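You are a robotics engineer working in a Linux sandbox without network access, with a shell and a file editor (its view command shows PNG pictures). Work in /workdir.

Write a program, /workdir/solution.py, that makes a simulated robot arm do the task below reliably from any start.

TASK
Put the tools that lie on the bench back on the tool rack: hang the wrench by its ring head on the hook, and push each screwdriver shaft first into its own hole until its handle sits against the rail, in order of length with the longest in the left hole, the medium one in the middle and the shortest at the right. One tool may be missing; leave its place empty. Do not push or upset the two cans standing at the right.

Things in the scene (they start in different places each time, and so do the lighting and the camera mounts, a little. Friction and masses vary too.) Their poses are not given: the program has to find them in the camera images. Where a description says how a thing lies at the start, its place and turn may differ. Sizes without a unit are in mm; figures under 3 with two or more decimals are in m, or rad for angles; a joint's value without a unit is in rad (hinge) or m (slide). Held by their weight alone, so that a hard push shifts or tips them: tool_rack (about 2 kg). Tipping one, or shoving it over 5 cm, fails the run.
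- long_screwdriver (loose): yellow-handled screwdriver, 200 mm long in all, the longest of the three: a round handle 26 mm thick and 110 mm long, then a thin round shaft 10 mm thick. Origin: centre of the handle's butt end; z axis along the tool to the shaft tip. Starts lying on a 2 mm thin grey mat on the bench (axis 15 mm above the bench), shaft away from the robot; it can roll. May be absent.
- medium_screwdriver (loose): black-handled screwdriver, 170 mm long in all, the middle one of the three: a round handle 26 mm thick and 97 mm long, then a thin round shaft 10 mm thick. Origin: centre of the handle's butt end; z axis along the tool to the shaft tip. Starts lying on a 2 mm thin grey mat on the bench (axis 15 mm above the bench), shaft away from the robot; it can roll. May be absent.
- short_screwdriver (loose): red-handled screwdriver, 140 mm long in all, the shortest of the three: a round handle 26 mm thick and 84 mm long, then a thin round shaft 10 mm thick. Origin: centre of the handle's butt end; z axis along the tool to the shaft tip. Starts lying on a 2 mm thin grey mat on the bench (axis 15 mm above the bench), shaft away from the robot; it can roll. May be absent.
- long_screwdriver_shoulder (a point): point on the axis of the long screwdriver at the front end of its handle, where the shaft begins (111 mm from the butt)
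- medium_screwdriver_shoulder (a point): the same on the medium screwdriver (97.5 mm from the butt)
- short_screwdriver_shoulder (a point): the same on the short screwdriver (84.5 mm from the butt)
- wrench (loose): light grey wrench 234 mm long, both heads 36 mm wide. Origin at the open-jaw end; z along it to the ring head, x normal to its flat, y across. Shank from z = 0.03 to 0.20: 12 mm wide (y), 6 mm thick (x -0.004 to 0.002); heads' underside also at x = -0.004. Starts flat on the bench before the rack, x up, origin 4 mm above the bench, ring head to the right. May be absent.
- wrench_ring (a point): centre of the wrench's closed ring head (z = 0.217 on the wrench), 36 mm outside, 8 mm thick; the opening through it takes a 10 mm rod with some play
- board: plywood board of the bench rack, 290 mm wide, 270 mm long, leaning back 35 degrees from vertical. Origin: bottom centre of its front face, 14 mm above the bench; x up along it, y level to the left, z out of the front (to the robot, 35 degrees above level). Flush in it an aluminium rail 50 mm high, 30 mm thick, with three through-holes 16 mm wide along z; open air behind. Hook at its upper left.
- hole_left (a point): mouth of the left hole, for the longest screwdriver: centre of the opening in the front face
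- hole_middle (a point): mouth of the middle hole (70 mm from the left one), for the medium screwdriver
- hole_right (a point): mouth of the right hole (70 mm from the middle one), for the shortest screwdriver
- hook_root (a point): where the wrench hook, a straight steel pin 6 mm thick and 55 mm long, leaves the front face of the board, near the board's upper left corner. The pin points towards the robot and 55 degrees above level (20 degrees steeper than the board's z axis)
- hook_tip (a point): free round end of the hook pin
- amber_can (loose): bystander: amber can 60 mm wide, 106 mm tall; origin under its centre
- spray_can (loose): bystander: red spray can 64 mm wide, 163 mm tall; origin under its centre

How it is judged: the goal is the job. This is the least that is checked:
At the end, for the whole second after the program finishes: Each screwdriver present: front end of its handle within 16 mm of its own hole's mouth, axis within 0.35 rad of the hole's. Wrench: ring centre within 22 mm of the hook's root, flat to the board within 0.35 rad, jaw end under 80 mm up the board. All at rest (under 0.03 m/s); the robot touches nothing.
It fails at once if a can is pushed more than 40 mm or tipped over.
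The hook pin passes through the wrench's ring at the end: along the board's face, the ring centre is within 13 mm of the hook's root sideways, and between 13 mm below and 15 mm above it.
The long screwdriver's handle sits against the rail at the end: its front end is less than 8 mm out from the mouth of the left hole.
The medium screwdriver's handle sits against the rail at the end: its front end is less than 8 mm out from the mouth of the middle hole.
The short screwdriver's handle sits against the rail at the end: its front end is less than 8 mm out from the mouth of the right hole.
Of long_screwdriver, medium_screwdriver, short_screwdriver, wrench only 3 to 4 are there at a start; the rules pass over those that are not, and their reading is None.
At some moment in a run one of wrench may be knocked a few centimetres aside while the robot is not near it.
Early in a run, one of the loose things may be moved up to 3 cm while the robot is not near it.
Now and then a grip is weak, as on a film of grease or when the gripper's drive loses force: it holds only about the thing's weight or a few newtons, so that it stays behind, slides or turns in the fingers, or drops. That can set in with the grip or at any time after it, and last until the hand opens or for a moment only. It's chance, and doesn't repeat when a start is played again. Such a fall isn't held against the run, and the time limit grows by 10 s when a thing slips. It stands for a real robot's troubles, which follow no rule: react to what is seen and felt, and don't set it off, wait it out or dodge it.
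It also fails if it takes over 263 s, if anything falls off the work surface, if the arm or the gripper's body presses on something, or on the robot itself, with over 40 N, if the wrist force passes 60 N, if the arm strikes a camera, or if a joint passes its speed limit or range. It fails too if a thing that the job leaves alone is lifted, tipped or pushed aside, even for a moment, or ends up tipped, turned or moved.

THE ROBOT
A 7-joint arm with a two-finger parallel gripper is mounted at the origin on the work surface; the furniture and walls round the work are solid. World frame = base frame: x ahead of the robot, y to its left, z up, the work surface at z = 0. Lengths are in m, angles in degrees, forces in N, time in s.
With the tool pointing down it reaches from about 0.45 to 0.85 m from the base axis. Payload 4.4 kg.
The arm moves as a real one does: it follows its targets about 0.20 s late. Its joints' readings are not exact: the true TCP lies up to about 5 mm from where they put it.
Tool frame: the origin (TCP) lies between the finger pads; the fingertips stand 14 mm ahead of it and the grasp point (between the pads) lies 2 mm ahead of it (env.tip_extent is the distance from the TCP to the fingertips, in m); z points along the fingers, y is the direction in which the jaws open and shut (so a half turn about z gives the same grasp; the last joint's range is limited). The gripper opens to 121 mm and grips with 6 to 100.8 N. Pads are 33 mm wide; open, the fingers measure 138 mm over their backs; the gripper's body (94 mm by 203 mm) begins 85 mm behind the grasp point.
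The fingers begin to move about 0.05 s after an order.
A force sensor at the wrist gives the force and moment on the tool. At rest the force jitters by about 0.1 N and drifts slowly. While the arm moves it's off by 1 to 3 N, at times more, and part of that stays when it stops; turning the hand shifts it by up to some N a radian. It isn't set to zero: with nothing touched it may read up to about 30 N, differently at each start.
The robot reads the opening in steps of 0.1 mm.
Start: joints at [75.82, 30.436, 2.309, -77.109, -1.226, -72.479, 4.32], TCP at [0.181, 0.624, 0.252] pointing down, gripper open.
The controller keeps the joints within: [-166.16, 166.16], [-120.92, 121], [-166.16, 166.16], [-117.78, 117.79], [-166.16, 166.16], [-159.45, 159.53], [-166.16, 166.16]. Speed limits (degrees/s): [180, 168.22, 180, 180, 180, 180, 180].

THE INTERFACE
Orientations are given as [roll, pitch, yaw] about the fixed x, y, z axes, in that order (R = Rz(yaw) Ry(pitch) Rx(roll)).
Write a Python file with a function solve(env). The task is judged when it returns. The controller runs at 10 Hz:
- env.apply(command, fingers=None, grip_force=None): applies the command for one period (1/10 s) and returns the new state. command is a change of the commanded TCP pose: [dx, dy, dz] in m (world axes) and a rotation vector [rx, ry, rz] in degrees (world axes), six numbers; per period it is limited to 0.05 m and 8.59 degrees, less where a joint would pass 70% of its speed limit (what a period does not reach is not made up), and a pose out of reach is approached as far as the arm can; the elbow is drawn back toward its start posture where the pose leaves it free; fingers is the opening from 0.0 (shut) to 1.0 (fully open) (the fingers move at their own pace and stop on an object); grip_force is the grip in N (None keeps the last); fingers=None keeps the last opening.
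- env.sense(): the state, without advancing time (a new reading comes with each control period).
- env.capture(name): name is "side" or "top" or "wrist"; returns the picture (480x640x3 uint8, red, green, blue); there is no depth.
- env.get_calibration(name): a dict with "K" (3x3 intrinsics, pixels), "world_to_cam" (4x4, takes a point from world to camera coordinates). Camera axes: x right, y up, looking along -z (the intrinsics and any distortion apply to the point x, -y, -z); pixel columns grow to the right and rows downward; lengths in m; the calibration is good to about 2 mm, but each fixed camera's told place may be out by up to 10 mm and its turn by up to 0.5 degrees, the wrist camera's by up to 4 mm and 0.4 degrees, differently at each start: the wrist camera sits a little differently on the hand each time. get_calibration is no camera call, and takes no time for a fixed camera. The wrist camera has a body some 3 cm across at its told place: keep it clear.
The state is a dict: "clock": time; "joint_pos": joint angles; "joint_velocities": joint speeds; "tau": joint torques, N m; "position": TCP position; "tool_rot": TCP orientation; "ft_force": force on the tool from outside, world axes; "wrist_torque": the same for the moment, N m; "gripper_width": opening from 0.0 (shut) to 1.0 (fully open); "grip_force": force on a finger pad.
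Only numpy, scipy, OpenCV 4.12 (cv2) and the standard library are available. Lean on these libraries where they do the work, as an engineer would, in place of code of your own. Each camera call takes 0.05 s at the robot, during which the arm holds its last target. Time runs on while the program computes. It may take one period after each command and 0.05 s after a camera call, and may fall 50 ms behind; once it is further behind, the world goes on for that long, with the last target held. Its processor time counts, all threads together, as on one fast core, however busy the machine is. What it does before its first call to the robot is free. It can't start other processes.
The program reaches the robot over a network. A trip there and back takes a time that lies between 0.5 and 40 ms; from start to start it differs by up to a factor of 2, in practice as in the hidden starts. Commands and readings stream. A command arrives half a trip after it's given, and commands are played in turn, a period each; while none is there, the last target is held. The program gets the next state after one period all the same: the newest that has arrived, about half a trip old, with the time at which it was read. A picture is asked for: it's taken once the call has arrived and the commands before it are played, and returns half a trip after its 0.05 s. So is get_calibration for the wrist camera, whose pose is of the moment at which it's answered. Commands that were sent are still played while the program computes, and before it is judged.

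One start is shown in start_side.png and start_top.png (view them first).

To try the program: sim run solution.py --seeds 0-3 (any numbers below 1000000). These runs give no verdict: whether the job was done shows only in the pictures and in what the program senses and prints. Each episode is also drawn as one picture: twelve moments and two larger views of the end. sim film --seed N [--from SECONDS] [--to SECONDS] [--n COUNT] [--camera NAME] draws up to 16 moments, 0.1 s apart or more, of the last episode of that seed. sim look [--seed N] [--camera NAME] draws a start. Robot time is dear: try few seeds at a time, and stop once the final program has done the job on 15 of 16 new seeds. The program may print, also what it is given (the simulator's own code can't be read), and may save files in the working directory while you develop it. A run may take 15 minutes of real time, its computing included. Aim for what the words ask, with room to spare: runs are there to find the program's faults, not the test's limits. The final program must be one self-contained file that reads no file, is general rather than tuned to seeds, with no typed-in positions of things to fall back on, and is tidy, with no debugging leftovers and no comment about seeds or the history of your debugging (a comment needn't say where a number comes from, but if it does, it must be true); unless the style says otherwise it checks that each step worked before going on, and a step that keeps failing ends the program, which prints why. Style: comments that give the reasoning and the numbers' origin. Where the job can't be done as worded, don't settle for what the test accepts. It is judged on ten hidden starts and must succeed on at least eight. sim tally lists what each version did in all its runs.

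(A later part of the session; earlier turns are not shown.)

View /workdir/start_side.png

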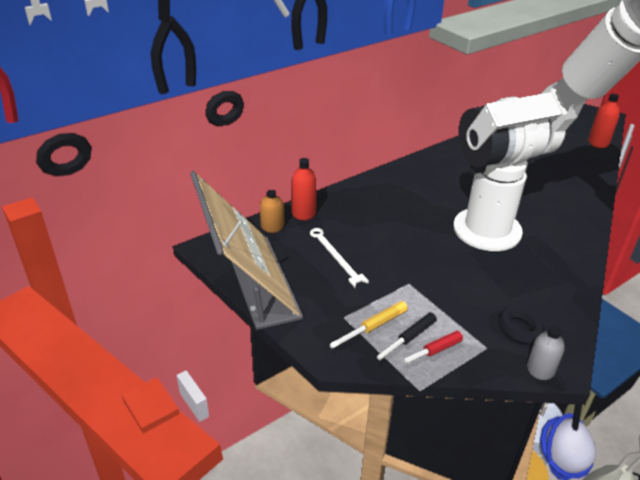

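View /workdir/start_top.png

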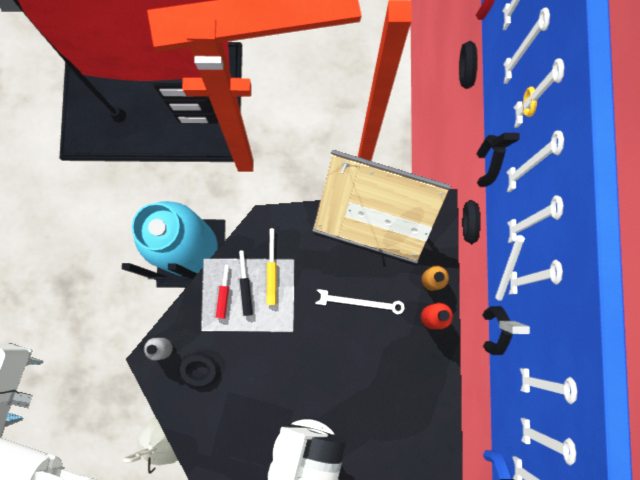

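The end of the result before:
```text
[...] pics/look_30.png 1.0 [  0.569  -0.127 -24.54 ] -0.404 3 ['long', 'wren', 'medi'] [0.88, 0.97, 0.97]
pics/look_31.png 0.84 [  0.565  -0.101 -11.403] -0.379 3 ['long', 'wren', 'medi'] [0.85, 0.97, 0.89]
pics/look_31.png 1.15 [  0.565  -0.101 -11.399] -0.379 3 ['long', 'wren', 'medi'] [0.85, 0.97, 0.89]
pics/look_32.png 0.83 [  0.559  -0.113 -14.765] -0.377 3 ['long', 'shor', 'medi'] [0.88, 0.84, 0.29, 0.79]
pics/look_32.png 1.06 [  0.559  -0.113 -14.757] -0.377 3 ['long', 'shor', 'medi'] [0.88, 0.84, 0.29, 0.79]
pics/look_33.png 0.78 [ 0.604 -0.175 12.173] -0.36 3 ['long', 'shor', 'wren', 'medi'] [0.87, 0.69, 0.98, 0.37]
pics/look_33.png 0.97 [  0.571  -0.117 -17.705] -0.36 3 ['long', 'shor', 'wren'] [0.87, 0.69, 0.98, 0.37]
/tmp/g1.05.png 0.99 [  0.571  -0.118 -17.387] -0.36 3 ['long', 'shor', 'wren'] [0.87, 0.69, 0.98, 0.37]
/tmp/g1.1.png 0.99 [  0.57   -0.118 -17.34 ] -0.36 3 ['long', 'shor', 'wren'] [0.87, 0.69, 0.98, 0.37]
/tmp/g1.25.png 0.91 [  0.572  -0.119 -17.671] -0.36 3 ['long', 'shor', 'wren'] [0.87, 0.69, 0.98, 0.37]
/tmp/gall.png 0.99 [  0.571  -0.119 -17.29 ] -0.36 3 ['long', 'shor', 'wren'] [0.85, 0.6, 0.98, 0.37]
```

```bash
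cd /workdir && md5sum solution.py && sim run solution.py --seeds 106,108,109,110 | tee /tmp/o.txt; python3 dev/ends.py $(grep -o '/workdir/pics/film.*png' /tmp/o.txt)
```

View /workdir/dev/m.png

```text
59cac44b0866b85dcc99660cb5bde525  solution.py
seed 106: ran (133.15 s, 2.51 s of it while the program computed)
  peaks (forces smoothed over 0.04 s; joint_speed as a share of its limit): {'wrist_N': 13.36, 'joint_speed': 0.58}
  printed:
    wrench: seen in its place
    long screwdriver: seen in its place
    short screwdriver: seen in its place
    medium screwdriver: not there
seed 108: ran (146.52 s, 3.3 s of it while the program computed)
  peaks (forces smoothed over 0.04 s; joint_speed as a share of its limit): {'wrist_N': 18.82, 'joint_speed': 0.58}
  printed:
    wrench: seen in its place
    long screwdriver: seen in its place
    short screwdriver: seen in its place
    medium screwdriver: seen in its place
seed 109: ran (136.91 s, 2.98 s of it while the program computed)
  peaks (forces smoothed over 0.04 s; joint_speed as a share of its limit): {'wrist_N': 20.0, 'joint_speed': 0.55}
  printed:
    short screwdriver, attempt 1: the grip is weak
    medium screwdriver: the grip is weak; gripping again
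    wrench: not there
    long screwdriver: seen in its place
    short screwdriver: seen in its place
    medium screwdriver: seen in its place
seed 110: ran (150.52 s, 3.0 s of it while the program computed)
  peaks (forces smoothed over 0.04 s; joint_speed as a share of its limit): {'wrist_N': 22.39, 'joint_speed': 0.58}
  printed:
    wrench: seen in its place
    long screwdriver: seen in its place
    short screwdriver: seen in its place
    medium screwdriver: seen in its place
seed 106 drawn, picture: /workdir/pics/film_40_106.png
seed 108 drawn, picture: /workdir/pics/film_40_108.png
seed 109 drawn, picture: /workdir/pics/film_40_109.png
seed 110 drawn, picture: /workdir/pics/film_40_110.png
4 run
```

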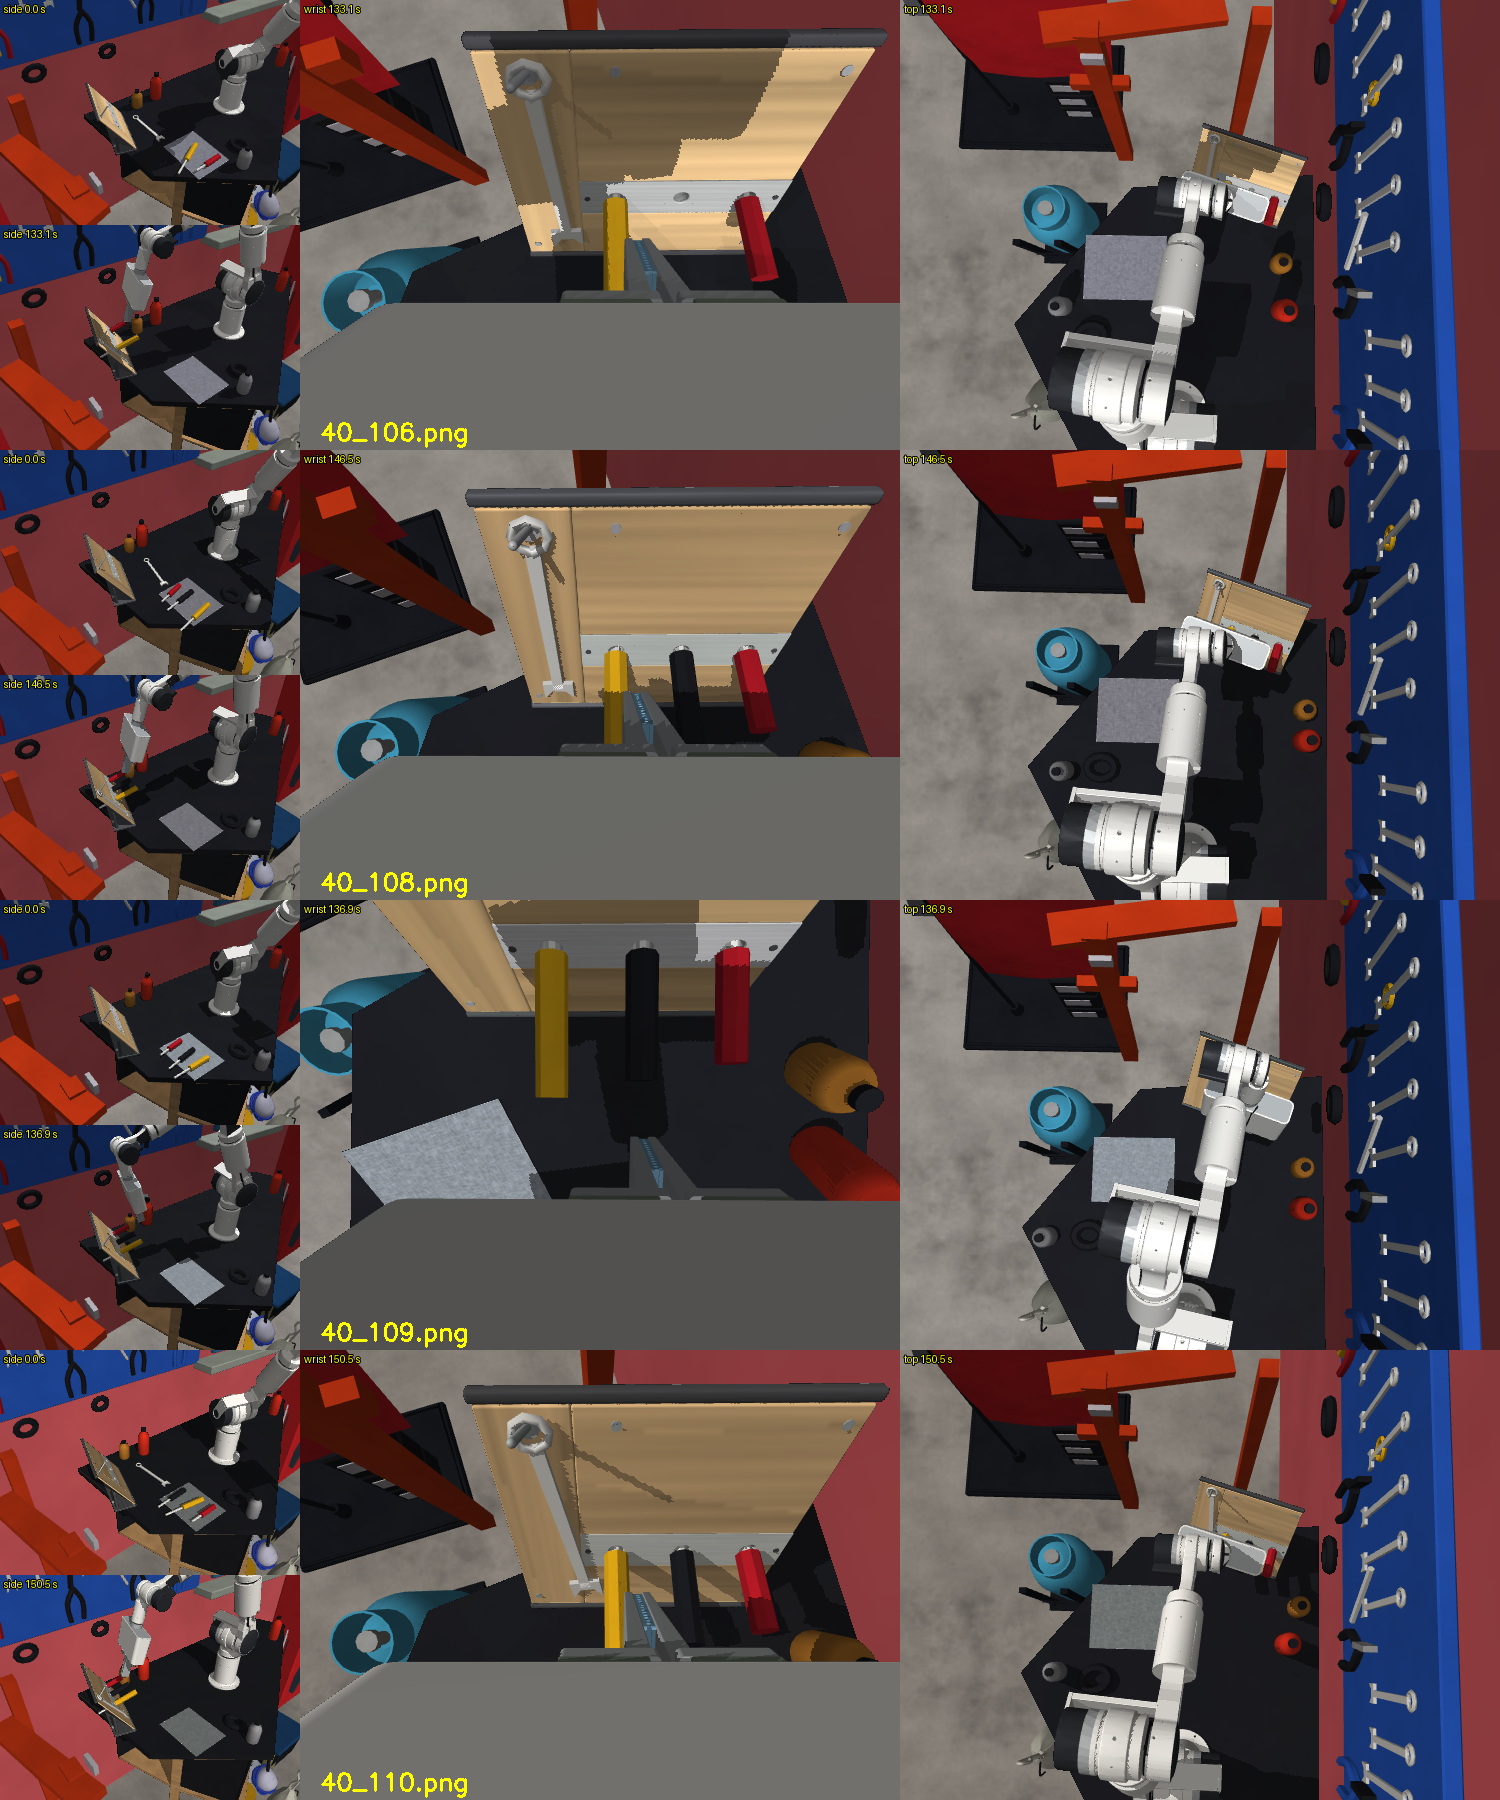

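```bash
cd /workdir && sim run solution.py --seeds 111-114 | tee /tmp/o.txt; python3 dev/ends.py $(grep -o '/workdir/pics/film.*png' /tmp/o.txt)
```

View /workdir/dev/m.png

```text
seed 111: ran (233.92 s, 3.57 s of it while the program computed)
  peaks (forces smoothed over 0.04 s; joint_speed as a share of its limit): {'wrist_N': 20.37, 'joint_speed': 0.56}
  printed:
    wrench, attempt 1: held like this it leaves the hand no room at the rack
    short screwdriver, attempt 1: the tip does not find the hole
    wrench: seen in its place
    long screwdriver: seen in its place
    short screwdriver: seen in its place
    medium screwdriver: seen in its place
seed 112: ran (154.33 s, 3.04 s of it while the program computed)
  peaks (forces smoothed over 0.04 s; joint_speed as a share of its limit): {'wrist_N': 15.29, 'joint_speed': 0.55}
  printed:
    wrench: seen in its place
    long screwdriver: seen in its place
    short screwdriver: seen in its place
    medium screwdriver: seen in its place
seed 113: ran (162.3 s, 3.04 s of it while the program computed)
  peaks (forces smoothed over 0.04 s; joint_speed as a share of its limit): {'wrist_N': 15.66, 'joint_speed': 0.56}
  printed:
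    wrench: the grip is weak; gripping again
    wrench: seen in its place
    long screwdriver: seen in its place
    short screwdriver: seen in its place
    medium screwdriver: seen in its place
seed 114: ran (122.08 s, 2.64 s of it while the program computed)
  peaks (forces smoothed over 0.04 s; joint_speed as a share of its limit): {'wrist_N': 14.7, 'joint_speed': 0.59}
  printed:
    wrench: seen in its place
    long screwdriver: seen in its place
    short screwdriver: seen in its place
    medium screwdriver: not there
seed 111 drawn, picture: /workdir/pics/film_44_111.png
seed 112 drawn, picture: /workdir/pics/film_44_112.png
seed 113 drawn, picture: /workdir/pics/film_44_113.png
seed 114 drawn, picture: /workdir/pics/film_44_114.png
4 run
```

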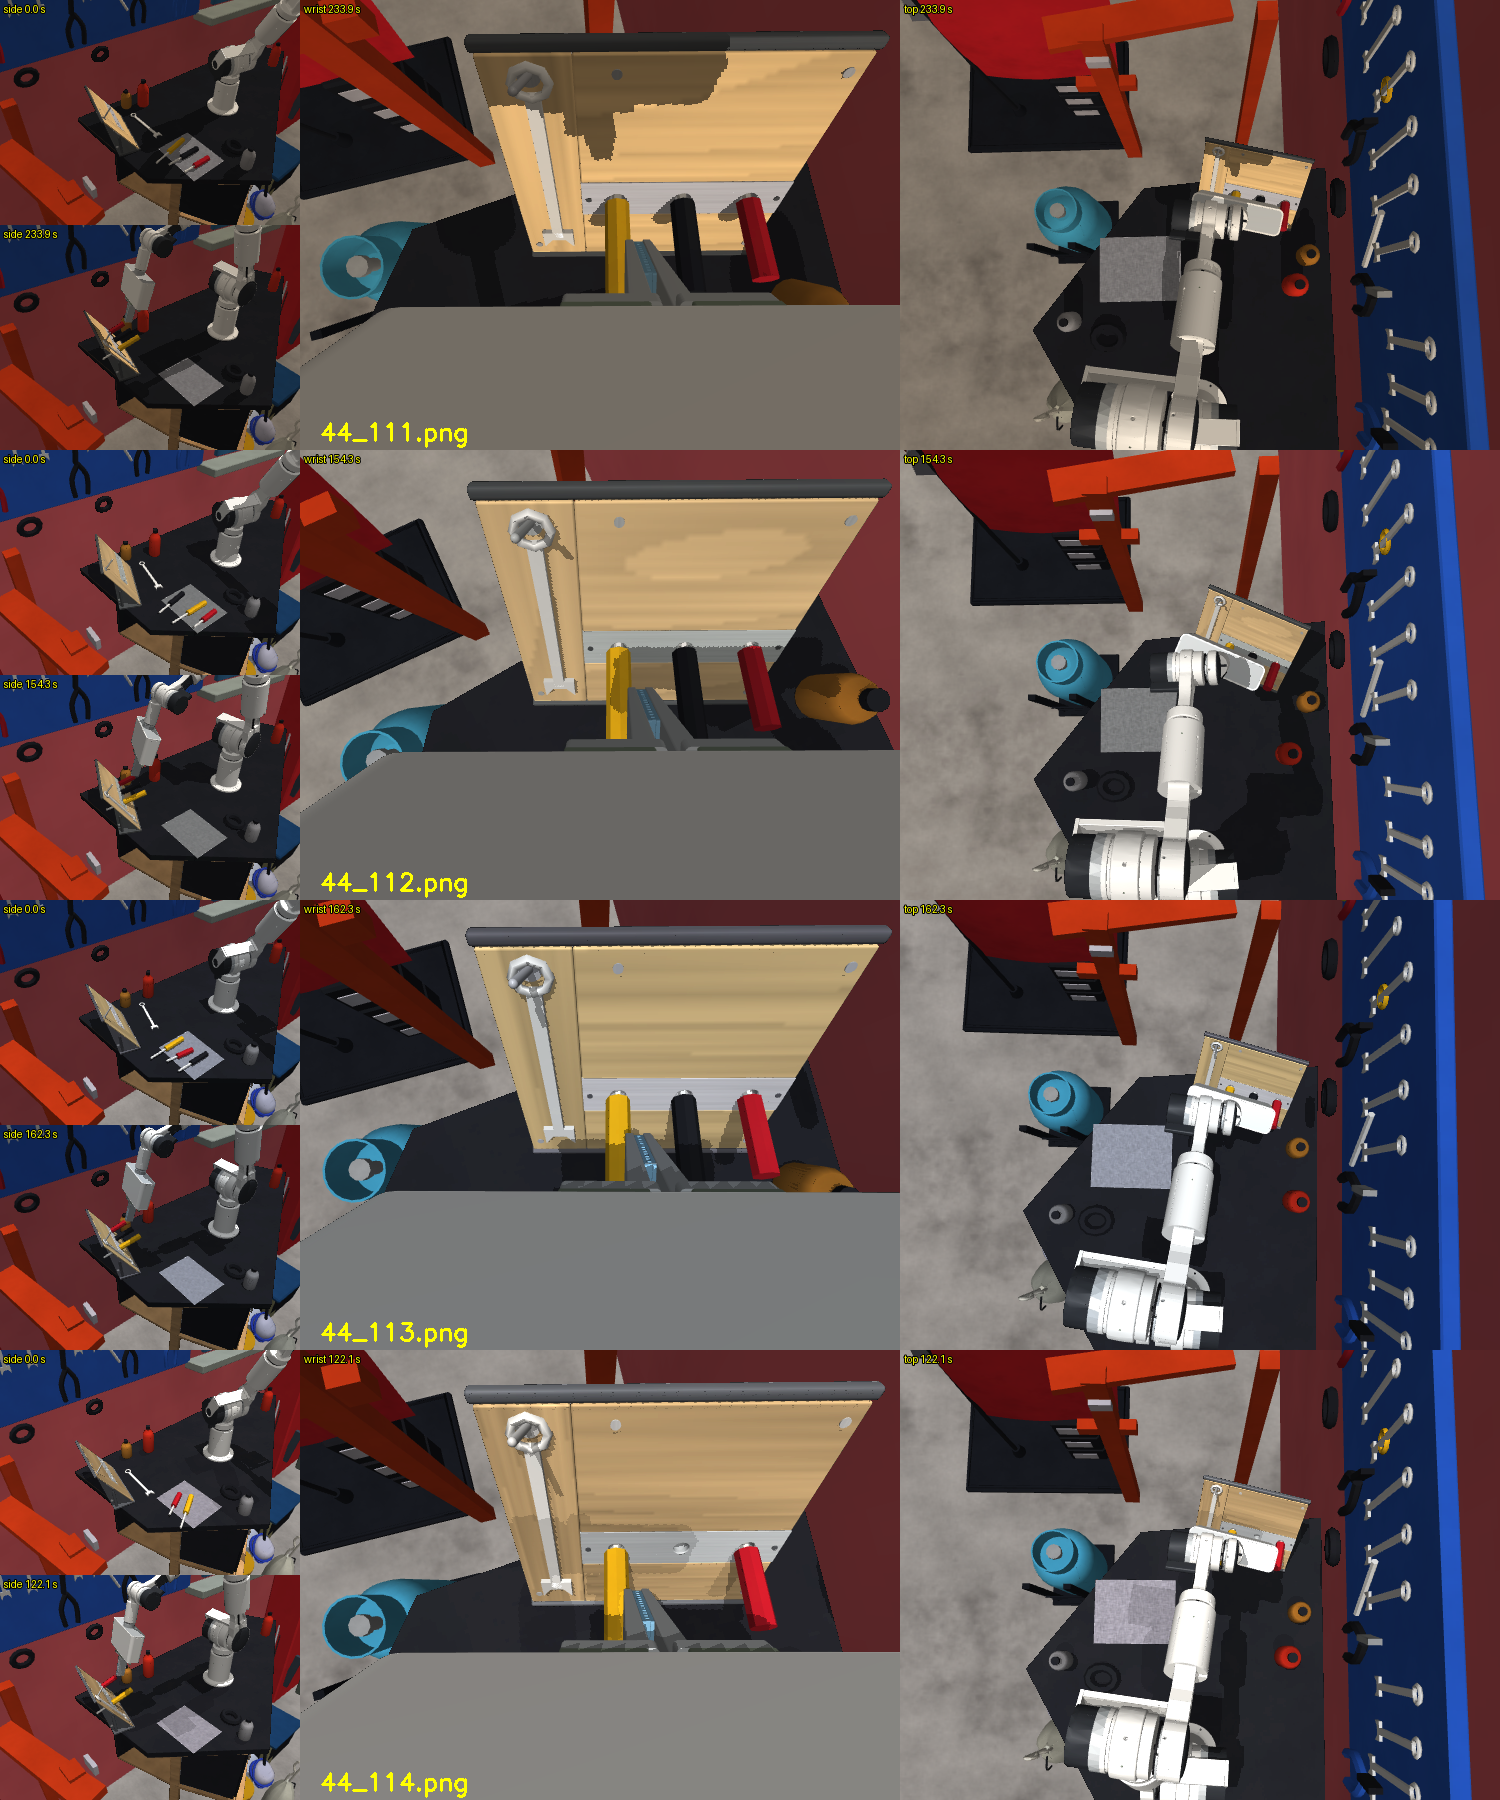

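```bash
cd /workdir && sim film --seed 111 --from 112 --to 172 --n 16 --camera wrist; sim film --seed 112 --n 8 --camera top;  sim run solution.py --seeds 115-118 | tee /tmp/o.txt; python3 dev/ends.py $(grep -o '/workdir/pics/film.*png' /tmp/o.txt)
```

View /workdir/dev/m.png

```text
picture: /workdir/pics/part_9_111.png
picture: /workdir/pics/part_10_112.png
seed 115: ran (123.69 s, 2.98 s of it while the program computed)
  peaks (forces smoothed over 0.04 s; joint_speed as a share of its limit): {'wrist_N': 17.36, 'joint_speed': 0.58}
  printed:
    wrench: the grip is weak; gripping again
    wrench: seen in its place
    long screwdriver: seen in its place
    short screwdriver: not there
    medium screwdriver: seen in its place
seed 116: ran (120.24 s, 2.56 s of it while the program computed)
  peaks (forces smoothed over 0.04 s; joint_speed as a share of its limit): {'wrist_N': 14.32, 'joint_speed': 0.59}
  printed:
    wrench: not there
    long screwdriver: seen in its place
    short screwdriver: seen in its place
    medium screwdriver: seen in its place
seed 117: ran (138.32 s, 3.14 s of it while the program computed)
  peaks (forces smoothed over 0.04 s; joint_speed as a share of its limit): {'wrist_N': 23.54, 'joint_speed': 0.58}
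  printed:
    wrench: the grip is weak; gripping again
    wrench: seen in its place
    long screwdriver: not there
    short screwdriver: seen in its place
    medium screwdriver: seen in its place
seed 118: ran (128.22 s, 3.03 s of it while the program computed)
  peaks (forces smoothed over 0.04 s; joint_speed as a share of its limit): {'wrist_N': 14.59, 'joint_speed': 0.56}
  printed:
    wrench: not there
    long screwdriver: seen in its place
    short screwdriver: seen in its place
    medium screwdriver: seen in its place
seed 115 drawn, picture: /workdir/pics/film_48_115.png
seed 116 drawn, picture: /workdir/pics/film_48_116.png
seed 117 drawn, picture: /workdir/pics/film_48_117.png
seed 118 drawn, picture: /workdir/pics/film_48_118.png
4 run
```

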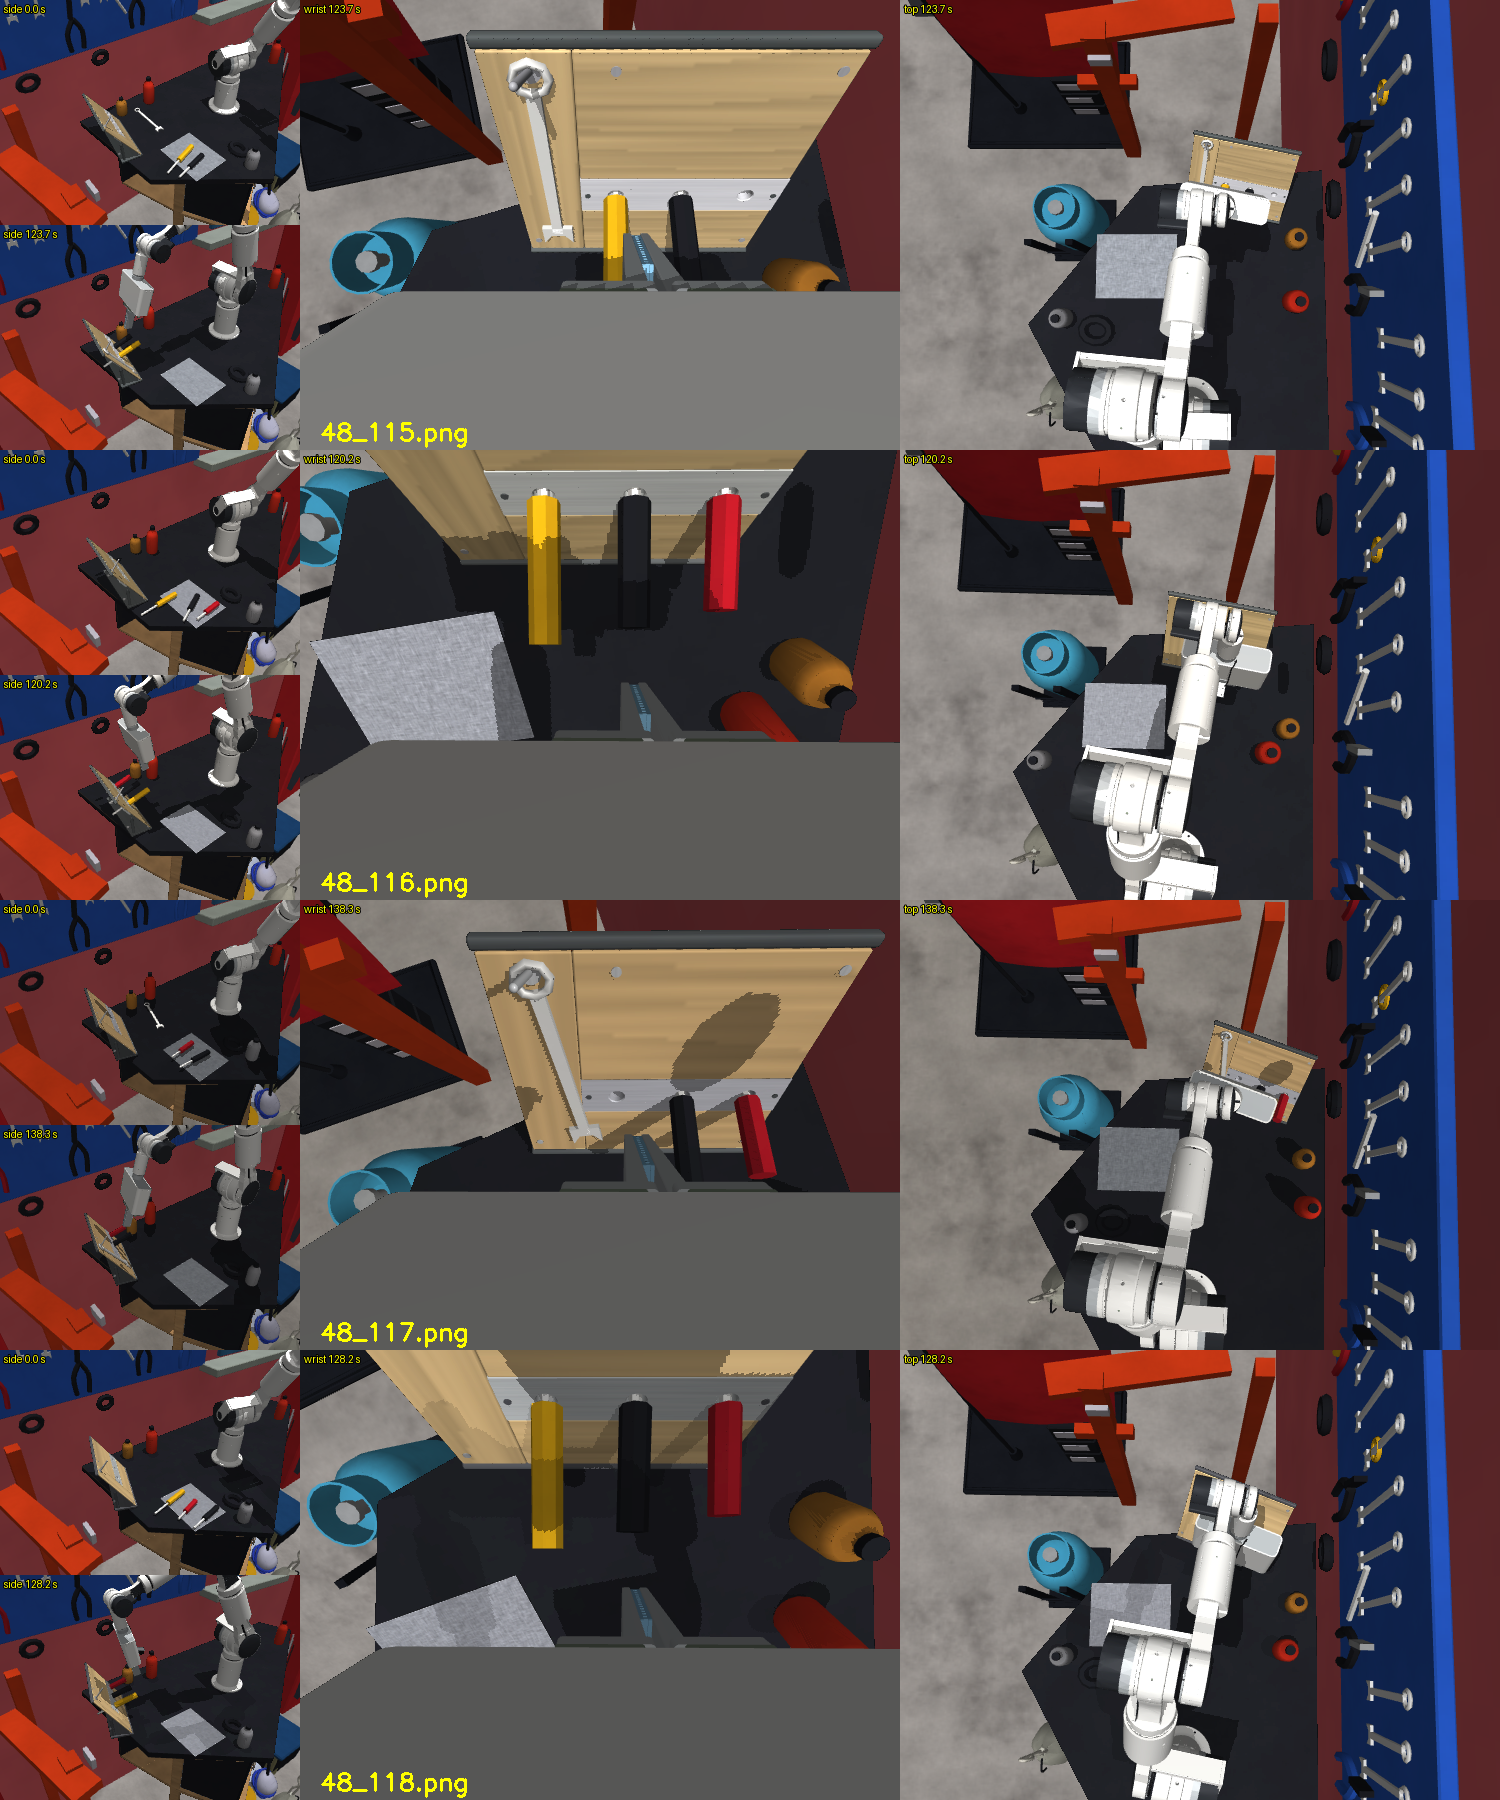

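View /workdir/pics/part_9_111.png

View /workdir/pics/part_10_112.png

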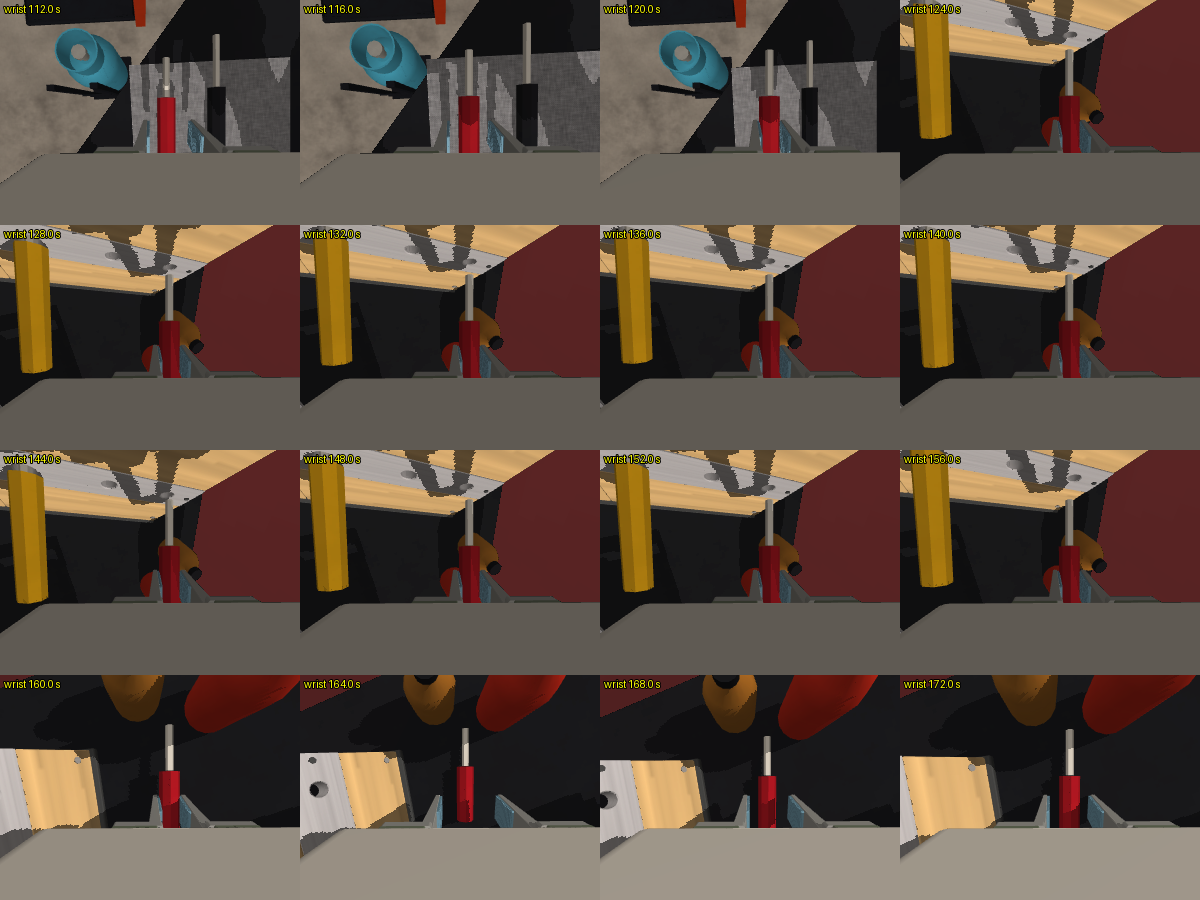

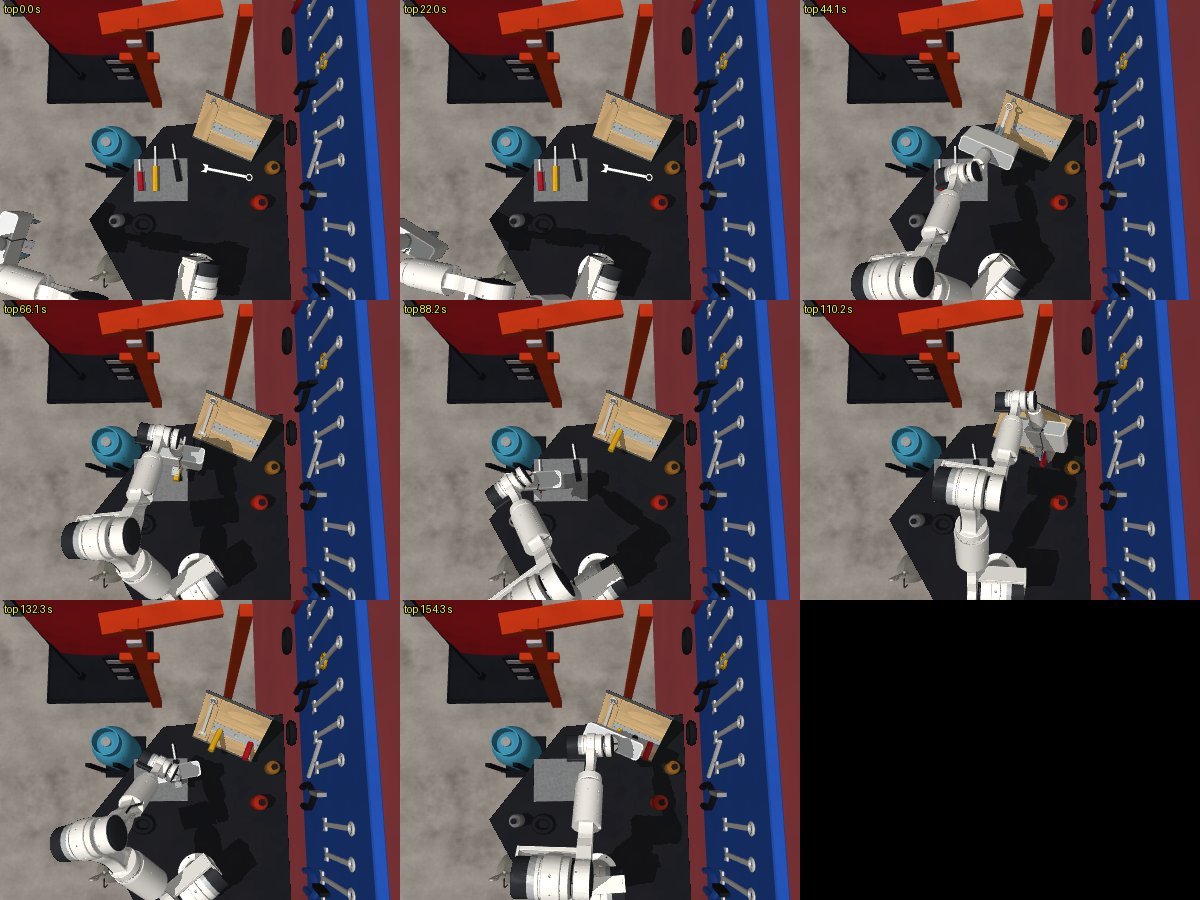

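```bash
cd /workdir && sim film --seed 111 --from 124.5 --to 130.5 --n 16 --camera wrist; sim film --seed 111 --from 34 --to 49 --n 12 --camera wrist
```

View /workdir/pics/part_11_111.png

View /workdir/pics/part_12_111.png

```text
picture: /workdir/pics/part_11_111.png
picture: /workdir/pics/part_12_111.png
```

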